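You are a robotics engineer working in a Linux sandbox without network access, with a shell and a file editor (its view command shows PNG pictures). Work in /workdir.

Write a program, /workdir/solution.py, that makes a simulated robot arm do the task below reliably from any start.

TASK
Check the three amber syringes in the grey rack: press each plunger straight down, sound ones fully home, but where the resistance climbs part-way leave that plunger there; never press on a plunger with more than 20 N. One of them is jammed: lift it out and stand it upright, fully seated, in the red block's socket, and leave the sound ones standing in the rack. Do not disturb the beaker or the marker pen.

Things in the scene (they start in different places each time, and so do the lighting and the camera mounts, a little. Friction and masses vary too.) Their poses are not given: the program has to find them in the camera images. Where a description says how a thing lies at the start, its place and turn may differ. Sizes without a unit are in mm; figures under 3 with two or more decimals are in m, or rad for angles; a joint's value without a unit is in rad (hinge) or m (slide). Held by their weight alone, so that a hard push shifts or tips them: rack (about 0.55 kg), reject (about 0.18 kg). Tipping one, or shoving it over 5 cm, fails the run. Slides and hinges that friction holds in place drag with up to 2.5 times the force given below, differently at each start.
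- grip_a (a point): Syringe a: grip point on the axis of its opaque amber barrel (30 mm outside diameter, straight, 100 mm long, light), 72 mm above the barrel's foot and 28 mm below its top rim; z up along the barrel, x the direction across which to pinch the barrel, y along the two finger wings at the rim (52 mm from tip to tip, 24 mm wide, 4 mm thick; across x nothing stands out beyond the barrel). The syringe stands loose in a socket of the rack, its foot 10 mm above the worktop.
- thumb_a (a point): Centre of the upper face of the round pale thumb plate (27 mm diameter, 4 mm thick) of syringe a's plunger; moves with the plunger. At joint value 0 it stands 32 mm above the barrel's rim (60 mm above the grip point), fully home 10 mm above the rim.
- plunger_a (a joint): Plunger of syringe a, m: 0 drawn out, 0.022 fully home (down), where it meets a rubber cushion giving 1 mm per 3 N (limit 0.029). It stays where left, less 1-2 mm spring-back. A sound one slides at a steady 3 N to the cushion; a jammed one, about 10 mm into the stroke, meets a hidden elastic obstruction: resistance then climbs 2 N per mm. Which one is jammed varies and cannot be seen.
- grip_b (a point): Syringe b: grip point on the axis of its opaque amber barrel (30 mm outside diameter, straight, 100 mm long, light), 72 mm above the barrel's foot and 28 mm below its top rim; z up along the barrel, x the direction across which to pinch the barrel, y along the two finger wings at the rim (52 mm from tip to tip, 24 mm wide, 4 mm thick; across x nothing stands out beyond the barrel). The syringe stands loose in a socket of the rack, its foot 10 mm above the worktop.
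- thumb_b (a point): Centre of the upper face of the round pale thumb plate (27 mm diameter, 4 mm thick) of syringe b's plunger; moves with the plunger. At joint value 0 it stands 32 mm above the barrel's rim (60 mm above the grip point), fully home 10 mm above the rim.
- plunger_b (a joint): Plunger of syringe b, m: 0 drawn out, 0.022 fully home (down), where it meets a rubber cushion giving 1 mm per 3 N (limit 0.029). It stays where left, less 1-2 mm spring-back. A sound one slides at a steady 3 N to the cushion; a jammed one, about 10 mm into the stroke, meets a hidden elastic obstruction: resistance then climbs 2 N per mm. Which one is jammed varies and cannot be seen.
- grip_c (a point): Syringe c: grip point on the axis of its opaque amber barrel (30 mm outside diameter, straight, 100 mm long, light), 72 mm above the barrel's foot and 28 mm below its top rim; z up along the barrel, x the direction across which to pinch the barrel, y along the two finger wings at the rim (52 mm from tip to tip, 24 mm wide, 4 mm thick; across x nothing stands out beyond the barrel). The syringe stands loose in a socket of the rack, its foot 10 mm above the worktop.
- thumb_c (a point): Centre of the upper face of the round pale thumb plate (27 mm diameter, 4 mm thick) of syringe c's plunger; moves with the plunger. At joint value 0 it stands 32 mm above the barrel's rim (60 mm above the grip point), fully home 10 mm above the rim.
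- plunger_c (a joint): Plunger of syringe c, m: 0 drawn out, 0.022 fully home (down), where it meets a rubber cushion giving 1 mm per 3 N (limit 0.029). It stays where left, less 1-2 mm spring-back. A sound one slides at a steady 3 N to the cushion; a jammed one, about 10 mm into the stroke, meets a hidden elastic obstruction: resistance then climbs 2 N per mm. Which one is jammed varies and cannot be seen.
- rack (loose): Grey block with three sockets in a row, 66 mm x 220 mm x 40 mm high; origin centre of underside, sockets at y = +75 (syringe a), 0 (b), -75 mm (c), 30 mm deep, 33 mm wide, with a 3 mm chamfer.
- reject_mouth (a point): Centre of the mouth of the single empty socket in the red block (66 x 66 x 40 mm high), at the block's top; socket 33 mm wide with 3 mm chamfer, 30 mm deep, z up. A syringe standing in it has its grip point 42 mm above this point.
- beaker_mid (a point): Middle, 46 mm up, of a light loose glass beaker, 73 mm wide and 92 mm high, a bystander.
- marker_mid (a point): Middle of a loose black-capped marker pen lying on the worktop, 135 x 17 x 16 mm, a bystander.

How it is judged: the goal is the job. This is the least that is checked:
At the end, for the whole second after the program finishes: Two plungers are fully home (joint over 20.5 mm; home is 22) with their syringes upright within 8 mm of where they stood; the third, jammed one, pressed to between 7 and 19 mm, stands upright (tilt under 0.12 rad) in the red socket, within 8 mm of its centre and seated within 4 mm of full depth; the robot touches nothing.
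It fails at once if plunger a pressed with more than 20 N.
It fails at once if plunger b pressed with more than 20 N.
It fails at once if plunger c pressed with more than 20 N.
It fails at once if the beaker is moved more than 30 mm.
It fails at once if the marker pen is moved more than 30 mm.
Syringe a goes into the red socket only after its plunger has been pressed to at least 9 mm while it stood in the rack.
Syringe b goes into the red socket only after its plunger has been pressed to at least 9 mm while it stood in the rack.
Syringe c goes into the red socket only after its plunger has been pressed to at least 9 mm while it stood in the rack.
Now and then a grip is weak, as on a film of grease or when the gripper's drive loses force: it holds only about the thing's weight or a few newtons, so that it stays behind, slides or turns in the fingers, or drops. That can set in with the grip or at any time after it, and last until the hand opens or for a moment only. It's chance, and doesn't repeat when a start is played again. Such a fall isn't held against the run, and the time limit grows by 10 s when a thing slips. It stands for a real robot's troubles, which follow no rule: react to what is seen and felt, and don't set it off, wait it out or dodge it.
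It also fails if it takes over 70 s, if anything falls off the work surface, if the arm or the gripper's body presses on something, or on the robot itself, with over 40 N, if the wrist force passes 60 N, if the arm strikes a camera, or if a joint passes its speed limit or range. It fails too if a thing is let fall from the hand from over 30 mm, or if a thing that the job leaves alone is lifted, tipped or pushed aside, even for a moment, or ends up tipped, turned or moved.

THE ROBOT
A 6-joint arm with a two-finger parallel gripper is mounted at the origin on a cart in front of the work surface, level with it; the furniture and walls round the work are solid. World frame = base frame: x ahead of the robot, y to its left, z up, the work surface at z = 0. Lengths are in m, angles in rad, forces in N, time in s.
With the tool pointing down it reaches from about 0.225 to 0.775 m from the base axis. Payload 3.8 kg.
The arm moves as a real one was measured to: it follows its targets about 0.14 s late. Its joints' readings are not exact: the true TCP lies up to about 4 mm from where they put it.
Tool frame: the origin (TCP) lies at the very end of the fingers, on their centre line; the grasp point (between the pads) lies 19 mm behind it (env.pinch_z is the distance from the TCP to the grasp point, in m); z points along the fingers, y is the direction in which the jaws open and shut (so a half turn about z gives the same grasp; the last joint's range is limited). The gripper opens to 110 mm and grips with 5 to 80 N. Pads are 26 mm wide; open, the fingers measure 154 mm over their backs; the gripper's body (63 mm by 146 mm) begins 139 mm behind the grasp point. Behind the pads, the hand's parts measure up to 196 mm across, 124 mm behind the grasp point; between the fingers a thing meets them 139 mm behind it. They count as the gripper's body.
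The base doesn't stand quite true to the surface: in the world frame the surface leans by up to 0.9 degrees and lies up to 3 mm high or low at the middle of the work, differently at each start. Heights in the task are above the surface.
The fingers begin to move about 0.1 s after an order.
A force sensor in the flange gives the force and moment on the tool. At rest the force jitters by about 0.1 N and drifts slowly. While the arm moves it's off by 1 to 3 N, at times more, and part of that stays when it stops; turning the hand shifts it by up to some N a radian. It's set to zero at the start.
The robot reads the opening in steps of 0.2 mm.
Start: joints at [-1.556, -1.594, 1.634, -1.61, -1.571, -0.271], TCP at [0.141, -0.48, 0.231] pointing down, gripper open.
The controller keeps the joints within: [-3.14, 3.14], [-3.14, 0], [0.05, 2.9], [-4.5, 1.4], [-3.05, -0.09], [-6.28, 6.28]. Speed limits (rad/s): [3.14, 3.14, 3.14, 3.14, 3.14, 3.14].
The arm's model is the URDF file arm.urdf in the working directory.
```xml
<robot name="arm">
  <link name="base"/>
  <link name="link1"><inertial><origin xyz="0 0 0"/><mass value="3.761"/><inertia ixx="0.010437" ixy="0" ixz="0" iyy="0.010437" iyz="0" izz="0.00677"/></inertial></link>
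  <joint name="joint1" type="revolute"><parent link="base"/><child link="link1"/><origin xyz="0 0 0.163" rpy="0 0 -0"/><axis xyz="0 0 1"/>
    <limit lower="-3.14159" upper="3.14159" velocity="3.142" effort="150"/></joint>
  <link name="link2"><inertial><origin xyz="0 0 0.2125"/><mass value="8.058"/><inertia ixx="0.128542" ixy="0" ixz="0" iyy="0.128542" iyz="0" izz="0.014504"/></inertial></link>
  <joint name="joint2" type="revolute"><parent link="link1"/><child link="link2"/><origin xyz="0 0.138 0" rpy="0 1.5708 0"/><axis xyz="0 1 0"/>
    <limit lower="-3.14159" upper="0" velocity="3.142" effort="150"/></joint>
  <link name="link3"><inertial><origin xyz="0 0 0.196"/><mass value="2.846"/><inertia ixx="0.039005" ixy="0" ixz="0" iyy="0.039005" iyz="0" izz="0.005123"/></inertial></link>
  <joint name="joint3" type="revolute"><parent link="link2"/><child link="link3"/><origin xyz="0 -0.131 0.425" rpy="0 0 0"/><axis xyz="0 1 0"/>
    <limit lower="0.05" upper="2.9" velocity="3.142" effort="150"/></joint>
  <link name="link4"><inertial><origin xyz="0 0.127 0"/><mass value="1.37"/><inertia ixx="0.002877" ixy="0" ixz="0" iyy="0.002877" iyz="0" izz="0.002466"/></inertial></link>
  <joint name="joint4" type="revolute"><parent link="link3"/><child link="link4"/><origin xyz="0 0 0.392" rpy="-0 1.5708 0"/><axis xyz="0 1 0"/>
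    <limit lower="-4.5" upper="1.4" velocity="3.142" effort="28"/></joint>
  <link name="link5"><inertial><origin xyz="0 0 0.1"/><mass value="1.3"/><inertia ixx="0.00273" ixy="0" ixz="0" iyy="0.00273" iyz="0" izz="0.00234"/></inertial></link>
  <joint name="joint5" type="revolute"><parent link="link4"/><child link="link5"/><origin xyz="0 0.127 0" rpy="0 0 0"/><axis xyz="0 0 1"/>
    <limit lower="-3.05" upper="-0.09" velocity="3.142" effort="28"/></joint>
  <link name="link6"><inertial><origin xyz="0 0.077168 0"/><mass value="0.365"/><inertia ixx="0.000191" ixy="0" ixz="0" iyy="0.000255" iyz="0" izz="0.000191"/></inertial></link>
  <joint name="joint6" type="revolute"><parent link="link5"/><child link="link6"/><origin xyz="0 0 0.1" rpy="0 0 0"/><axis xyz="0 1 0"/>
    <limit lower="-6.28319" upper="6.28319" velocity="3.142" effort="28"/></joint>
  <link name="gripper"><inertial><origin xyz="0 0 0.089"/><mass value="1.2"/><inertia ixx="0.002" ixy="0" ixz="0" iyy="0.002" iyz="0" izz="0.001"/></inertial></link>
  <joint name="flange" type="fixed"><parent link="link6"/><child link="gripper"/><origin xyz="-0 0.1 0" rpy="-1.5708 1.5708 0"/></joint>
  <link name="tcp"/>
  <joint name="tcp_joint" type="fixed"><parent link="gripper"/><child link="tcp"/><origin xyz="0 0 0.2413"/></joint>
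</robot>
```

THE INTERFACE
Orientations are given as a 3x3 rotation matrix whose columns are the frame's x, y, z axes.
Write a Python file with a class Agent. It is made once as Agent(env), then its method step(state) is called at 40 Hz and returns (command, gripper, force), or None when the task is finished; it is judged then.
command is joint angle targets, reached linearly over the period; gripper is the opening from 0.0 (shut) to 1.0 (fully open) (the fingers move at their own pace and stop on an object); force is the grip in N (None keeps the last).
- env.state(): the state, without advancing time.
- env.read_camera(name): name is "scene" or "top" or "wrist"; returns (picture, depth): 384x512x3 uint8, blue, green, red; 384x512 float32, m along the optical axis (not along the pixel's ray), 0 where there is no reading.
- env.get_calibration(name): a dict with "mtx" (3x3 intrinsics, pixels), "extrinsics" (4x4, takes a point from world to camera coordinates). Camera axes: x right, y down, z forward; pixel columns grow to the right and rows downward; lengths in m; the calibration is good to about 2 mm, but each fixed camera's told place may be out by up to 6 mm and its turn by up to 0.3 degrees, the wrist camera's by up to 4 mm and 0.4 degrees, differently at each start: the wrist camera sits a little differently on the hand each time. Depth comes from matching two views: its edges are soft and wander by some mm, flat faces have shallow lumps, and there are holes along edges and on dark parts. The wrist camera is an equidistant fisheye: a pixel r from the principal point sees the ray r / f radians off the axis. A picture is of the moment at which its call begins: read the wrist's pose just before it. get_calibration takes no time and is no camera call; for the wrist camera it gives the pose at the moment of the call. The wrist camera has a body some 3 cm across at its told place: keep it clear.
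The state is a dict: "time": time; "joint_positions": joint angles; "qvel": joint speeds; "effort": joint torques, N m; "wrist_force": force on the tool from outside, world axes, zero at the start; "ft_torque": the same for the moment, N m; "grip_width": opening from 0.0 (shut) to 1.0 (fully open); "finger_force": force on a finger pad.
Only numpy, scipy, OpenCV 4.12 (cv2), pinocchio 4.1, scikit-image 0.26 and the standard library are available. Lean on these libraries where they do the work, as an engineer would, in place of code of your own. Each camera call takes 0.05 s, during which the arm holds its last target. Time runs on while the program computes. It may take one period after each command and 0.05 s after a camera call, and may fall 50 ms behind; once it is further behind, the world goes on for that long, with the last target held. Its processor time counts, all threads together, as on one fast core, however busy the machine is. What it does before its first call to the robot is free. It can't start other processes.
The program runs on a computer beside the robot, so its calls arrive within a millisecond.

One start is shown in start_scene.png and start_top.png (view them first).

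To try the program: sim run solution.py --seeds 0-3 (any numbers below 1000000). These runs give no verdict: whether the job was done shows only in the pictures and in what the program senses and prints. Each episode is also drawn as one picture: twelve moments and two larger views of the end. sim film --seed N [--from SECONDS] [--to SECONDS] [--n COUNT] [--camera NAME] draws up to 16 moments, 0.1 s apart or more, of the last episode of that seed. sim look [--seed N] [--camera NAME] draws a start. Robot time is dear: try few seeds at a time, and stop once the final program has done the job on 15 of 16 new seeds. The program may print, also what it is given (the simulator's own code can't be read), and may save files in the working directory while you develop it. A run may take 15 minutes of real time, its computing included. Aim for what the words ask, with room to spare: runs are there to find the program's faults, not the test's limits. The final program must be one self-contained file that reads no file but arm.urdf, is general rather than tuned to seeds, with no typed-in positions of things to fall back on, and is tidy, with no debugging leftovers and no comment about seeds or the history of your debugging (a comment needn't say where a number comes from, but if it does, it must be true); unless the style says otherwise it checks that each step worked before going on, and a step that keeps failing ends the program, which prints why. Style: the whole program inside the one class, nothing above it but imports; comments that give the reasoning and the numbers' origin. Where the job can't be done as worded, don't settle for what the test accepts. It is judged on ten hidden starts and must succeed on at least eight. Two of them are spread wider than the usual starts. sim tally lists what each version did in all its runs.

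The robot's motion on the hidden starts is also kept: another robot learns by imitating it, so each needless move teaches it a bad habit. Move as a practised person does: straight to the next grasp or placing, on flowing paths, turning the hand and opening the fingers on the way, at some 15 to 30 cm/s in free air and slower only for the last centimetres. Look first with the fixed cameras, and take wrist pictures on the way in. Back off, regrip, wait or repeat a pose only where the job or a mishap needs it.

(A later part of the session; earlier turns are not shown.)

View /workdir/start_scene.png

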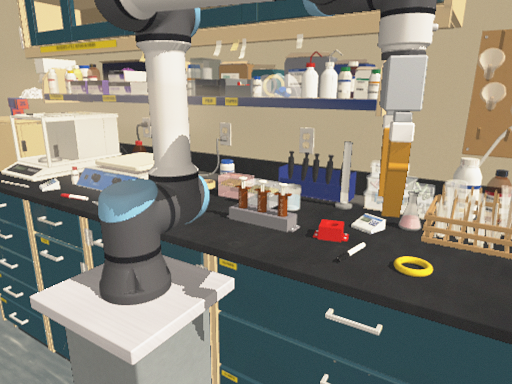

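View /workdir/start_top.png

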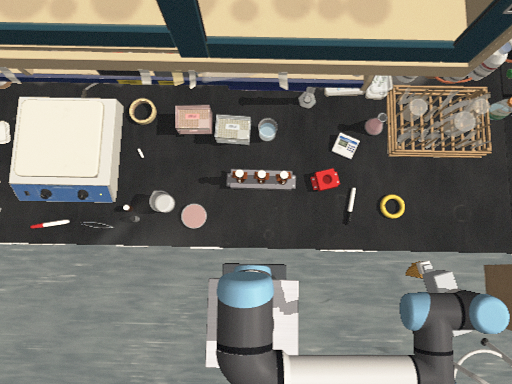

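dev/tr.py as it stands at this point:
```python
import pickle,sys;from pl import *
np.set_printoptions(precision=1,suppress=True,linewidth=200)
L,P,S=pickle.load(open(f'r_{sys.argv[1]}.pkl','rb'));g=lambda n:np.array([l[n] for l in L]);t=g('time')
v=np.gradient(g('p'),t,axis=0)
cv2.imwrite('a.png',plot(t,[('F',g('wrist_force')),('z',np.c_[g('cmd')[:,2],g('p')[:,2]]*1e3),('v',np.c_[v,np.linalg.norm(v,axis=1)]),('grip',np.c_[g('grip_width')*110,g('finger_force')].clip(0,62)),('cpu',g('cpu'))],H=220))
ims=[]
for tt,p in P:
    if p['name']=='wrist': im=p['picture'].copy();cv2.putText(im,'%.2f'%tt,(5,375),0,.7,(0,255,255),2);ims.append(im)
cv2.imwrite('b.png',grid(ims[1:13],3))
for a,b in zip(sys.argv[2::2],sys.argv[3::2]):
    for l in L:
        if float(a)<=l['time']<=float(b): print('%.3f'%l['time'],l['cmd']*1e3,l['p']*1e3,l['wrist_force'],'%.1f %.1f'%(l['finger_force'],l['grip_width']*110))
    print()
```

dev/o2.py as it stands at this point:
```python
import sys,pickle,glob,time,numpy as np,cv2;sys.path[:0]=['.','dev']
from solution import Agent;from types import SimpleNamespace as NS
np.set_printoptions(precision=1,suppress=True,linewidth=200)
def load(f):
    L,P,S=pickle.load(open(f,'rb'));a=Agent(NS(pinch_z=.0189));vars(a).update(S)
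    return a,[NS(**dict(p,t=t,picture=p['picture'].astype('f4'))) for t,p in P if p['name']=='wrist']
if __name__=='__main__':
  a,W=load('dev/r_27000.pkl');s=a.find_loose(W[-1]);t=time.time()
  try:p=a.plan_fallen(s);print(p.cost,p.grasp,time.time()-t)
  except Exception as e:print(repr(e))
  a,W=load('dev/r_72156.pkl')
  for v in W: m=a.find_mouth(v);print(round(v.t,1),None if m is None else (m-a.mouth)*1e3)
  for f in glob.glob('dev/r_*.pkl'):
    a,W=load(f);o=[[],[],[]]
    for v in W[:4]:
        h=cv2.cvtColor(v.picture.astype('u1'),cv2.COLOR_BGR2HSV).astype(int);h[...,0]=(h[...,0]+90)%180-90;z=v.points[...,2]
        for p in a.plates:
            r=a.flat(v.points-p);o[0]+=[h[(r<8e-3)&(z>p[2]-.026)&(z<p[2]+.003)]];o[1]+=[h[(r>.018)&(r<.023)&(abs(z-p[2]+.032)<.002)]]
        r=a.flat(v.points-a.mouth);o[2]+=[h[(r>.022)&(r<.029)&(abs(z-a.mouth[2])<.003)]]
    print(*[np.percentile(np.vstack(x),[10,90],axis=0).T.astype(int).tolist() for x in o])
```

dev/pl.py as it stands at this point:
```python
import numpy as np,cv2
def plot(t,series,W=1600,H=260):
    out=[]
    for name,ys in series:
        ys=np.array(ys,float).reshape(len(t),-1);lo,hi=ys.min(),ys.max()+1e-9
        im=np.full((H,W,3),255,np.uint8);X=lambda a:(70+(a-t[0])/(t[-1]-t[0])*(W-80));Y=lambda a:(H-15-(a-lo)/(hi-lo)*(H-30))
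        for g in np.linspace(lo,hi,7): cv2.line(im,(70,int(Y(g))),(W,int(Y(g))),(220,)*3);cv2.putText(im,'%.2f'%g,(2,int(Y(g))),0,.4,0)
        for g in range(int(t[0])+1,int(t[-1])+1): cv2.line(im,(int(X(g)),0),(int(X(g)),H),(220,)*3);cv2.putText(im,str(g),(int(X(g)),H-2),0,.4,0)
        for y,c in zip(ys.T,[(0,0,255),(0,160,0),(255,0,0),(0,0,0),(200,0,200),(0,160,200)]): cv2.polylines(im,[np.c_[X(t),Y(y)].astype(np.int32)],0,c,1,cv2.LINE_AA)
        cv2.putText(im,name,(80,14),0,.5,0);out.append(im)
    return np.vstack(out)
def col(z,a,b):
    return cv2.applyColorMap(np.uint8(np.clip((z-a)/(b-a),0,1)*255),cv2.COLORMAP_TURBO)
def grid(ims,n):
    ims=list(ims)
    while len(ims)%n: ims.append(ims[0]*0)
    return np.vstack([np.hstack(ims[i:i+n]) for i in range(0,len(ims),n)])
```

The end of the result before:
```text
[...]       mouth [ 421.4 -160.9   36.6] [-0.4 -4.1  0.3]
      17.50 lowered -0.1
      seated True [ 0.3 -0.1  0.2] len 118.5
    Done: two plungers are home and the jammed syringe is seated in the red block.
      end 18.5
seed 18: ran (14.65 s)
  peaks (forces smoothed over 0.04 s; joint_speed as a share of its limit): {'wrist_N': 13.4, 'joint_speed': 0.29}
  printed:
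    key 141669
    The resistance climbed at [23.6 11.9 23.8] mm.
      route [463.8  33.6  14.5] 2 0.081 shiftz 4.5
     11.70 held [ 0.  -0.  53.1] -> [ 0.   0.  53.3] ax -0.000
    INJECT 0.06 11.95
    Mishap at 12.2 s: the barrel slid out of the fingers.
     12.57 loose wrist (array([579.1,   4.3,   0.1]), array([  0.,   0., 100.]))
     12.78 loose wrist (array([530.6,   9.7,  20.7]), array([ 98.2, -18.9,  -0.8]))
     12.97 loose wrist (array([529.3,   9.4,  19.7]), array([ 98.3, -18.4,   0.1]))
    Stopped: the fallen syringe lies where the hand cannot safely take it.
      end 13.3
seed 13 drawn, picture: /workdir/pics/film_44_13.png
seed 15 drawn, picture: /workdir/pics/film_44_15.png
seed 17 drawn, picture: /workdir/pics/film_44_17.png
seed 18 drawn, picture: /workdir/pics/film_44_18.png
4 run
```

```bash
cd /workdir; (cd dev; python3 tr.py 68325 15.3 16.3 17.55 17.9| cut -c1-120 | awk 'NR%2'; cp b.png c.png); cat > dev/o5.py <<'E'
from o2 import *;from pl import *
for f in sorted(glob.glob('dev/r_*.pkl')):
    a,W=load(f);s=''
    for v in W[1:]:
        h=v.hand;ax=-h.rotation[:,2];p=a.find_plate(v,h.act(np.array([0,0,-.062])),ax,.016)
        if p is None: continue
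        d=(v.points[v.pale]-p)@h.rotation;d=d[(a.flat(d)<.0105)&(abs(d[:,2])<.003)]
        if len(d)<50: continue
        c=np.linalg.lstsq(np.c_[d[:,:2],np.ones(len(d))],d[:,2],rcond=None)[0]
        s+=' | %.1f x%.1f n %.3f %.3f'%(v.t,h.actInv(p)[0]*1e3,c[0],c[1])
    print(f[6:],s)
E
python3 dev/o5.py
```

View /workdir/dev/c.png

View /workdir/pics/film_44_18.png

```text
15.300 [584.1 196.8 114.9] [583.8 196.8  82.7] [ 0.7 -1.  -2.8] 15.0 27.3
15.400 [584.1 196.8 125.1] [584.5 196.9 100.5] [1.1 0.  0.9] 15.0 27.3
15.450 [584.1 196.8 133.2] [584.2 196.9 107.4] [ 0.3 -0.  -1.5] 15.0 27.3
15.500 [583.3 196.6 138.3] [584.1 196.8 115.3] [-0.2 -0.1 -1.6] 15.0 27.3
15.550 [580.6 195.8 140.5] [584.2 196.8 123.4] [ 0.2 -0.4 -0.3] 15.0 27.3
15.600 [575.2 194.1 140.9] [583.9 196.7 130.4] [1.  0.2 0.2] 15.0 27.3
15.650 [566.8 191.5 140.9] [582.4 196.3 135.3] [ 0.9  0.7 -0.9] 15.0 27.3
15.700 [556.  188.1 140.9] [579.  195.2 138. ] [ 2.2  0.3 -1.3] 15.0 27.3
15.750 [543.8 184.4 140.9] [573.3 193.4 139.5] [ 2.2  0.5 -1.8] 15.0 27.3
15.800 [531.5 180.5 140.9] [565.2 190.9 140.1] [ 1.1  1.4 -1. ] 15.0 27.3
15.850 [520.4 176.4 140.9] [555.3 187.8 140.5] [ 1.9  1.6 -0.6] 15.0 27.3
15.900 [511.5 171.  140.6] [544.2 184.3 140.8] [ 1.   0.6 -1.8] 15.0 27.3
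15.950 [505.  163.7 140.2] [533.2 180.5 140.9] [-0.2 -1.2 -0.4] 15.0 27.3
16.000 [500.9 154.3 139.4] [523.  175.9 140.9] [-1.9 -1.2 -0.1] 15.0 27.3
16.050 [498.5 142.8 138.5] [514.6 170.1 140.7] [-1.8  1.2 -0.3] 15.0 27.3
16.100 [496.6 129.9 137.4] [508.2 162.6 140.2] [-1.6  1.8 -0.9] 15.0 27.3
16.150 [494.7 116.6 136.3] [503.6 153.3 139.5] [-0.6  1.9 -1.8] 15.0 27.3
16.200 [492.8 103.3 135.2] [500.3 142.4 138.6] [-0.3  1.1 -2.1] 15.0 27.3
16.250 [491.   90.  134.1] [497.8 130.3 137.5] [ 0.5  1.5 -1.9] 15.0 27.3
16.300 [489.1  76.7 133. ] [495.6 117.6 136.5] [ 0.1  1.7 -2.6] 15.0 27.3
17.550 [ 455.9 -123.2   88.3] [ 455.8 -123.    94.8] [ 0.4 -0.2 -1.9] 15.0 27.3
17.600 [ 455.9 -123.2   86.3] [ 455.8 -123.1   92.6] [ 0.  -0.5 -0.6] 15.0 27.3
17.650 [ 455.9 -123.2   85.3] [ 455.9 -123.2   90.6] [-1.8  3.1 16.9] 15.0 27.3
17.700 [ 455.9 -123.2   85.8] [ 456.8 -123.5   89.7] [-3.5  4.8 28. ] 15.0 27.5
17.750 [ 455.9 -123.2   87.1] [ 457.  -123.7   88.6] [-3.7  4.1 27.3] 15.0 27.5
17.800 [ 455.9 -123.2   88.8] [ 457.  -123.7   88.1] [-3.9  4.3 27.3] 15.0 27.5
17.850 [ 455.9 -123.2   90.1] [ 456.9 -123.6   88.3] [-3.   2.9 20.3] 15.0 27.3
17.900 [ 455.9 -123.2   90.6] [ 456.6 -123.5   88.8] [-1.   1.5  9. ] 15.0 27.3
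10729.pkl  | 10.9 x-0.1 n -0.005 0.004 | 12.5 x-0.2 n -0.002 0.003
11779.pkl  | 11.9 x0.3 n -0.005 -0.002 | 14.1 x0.1 n 0.001 0.001
120392.pkl  | 11.8 x0.1 n -0.003 -0.001 | 13.3 x0.8 n 0.001 0.028 | 13.9 x0.8 n -0.004 0.010 | 14.7 x0.9 n -0.001 0.017 | 15.2 x0.9 n 0.013 0.013
12226.pkl  | 11.6 x-0.1 n 0.004 -0.009 | 13.6 x-0.1 n 0.006 -0.002
124975.pkl  | 11.3 x0.3 n 0.009 0.002
130332.pkl  | 11.9 x-0.5 n 0.018 0.015 | 13.9 x0.1 n -0.002 0.010 | 15.2 x-0.1 n 0.010 0.008
13258.pkl  | 10.8 x0.4 n -0.001 0.007 | 11.9 x0.2 n 0.004 0.008
141669.pkl  | 11.7 x0.3 n 0.002 -0.003
225530.pkl  | 11.8 x0.1 n 0.019 -0.004 | 13.5 x0.5 n 0.005 0.000 | 14.0 x0.6 n 0.005 -0.005
226432.pkl  | 11.6 x-0.2 n -0.015 0.009 | 12.7 x-0.2 n -0.010 0.018
254176.pkl  | 11.1 x-0.5 n -0.014 -0.003 | 12.4 x-0.4 n -0.000 0.000
27000.pkl  | 11.3 x0.6 n 0.002 -0.003 | 12.6 x0.9 n 0.029 0.002 | 17.8 x0.2 n 0.025 0.001 | 17.9 x0.3 n 0.033 -0.001
27038.pkl  | 11.3 x0.0 n -0.004 0.003 | 12.1 x0.2 n 0.006 0.016 | 12.6 x0.4 n 0.002 0.011
61992.pkl  | 12.0 x-0.3 n 0.000 -0.006 | 13.5 x-0.2 n 0.006 -0.002
68325.pkl  | 12.4 x0.3 n -0.001 0.004 | 15.3 x-3.8 n -0.007 -0.000 | 16.9 x-4.0 n -0.007 -0.005 | 18.1 x-4.0 n -0.010 0.001 | 18.6 x-4.0 n -0.007 0.003 | 19.4 x-3.9 n -0.008 -0.001 | 20.9 x-3.6 n -0.007 0.008
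72156.pkl  | 11.9 x0.5 n 0.017 0.007
74382.pkl  | 11.7 x0.7 n -0.001 0.003 | 12.7 x0.4 n -0.005 0.002
86155.pkl  | 11.7 x0.5 n 0.008 -0.002 | 14.6 x-0.1 n 0.015 0.003 | 15.8 x-0.2 n 0.005 0.007
99027.pkl  | 11.8 x0.6 n -0.004 0.001 | 12.8 x0.8 n 0.006 0.006 | 14.2 x0.8 n -0.003 0.009
```

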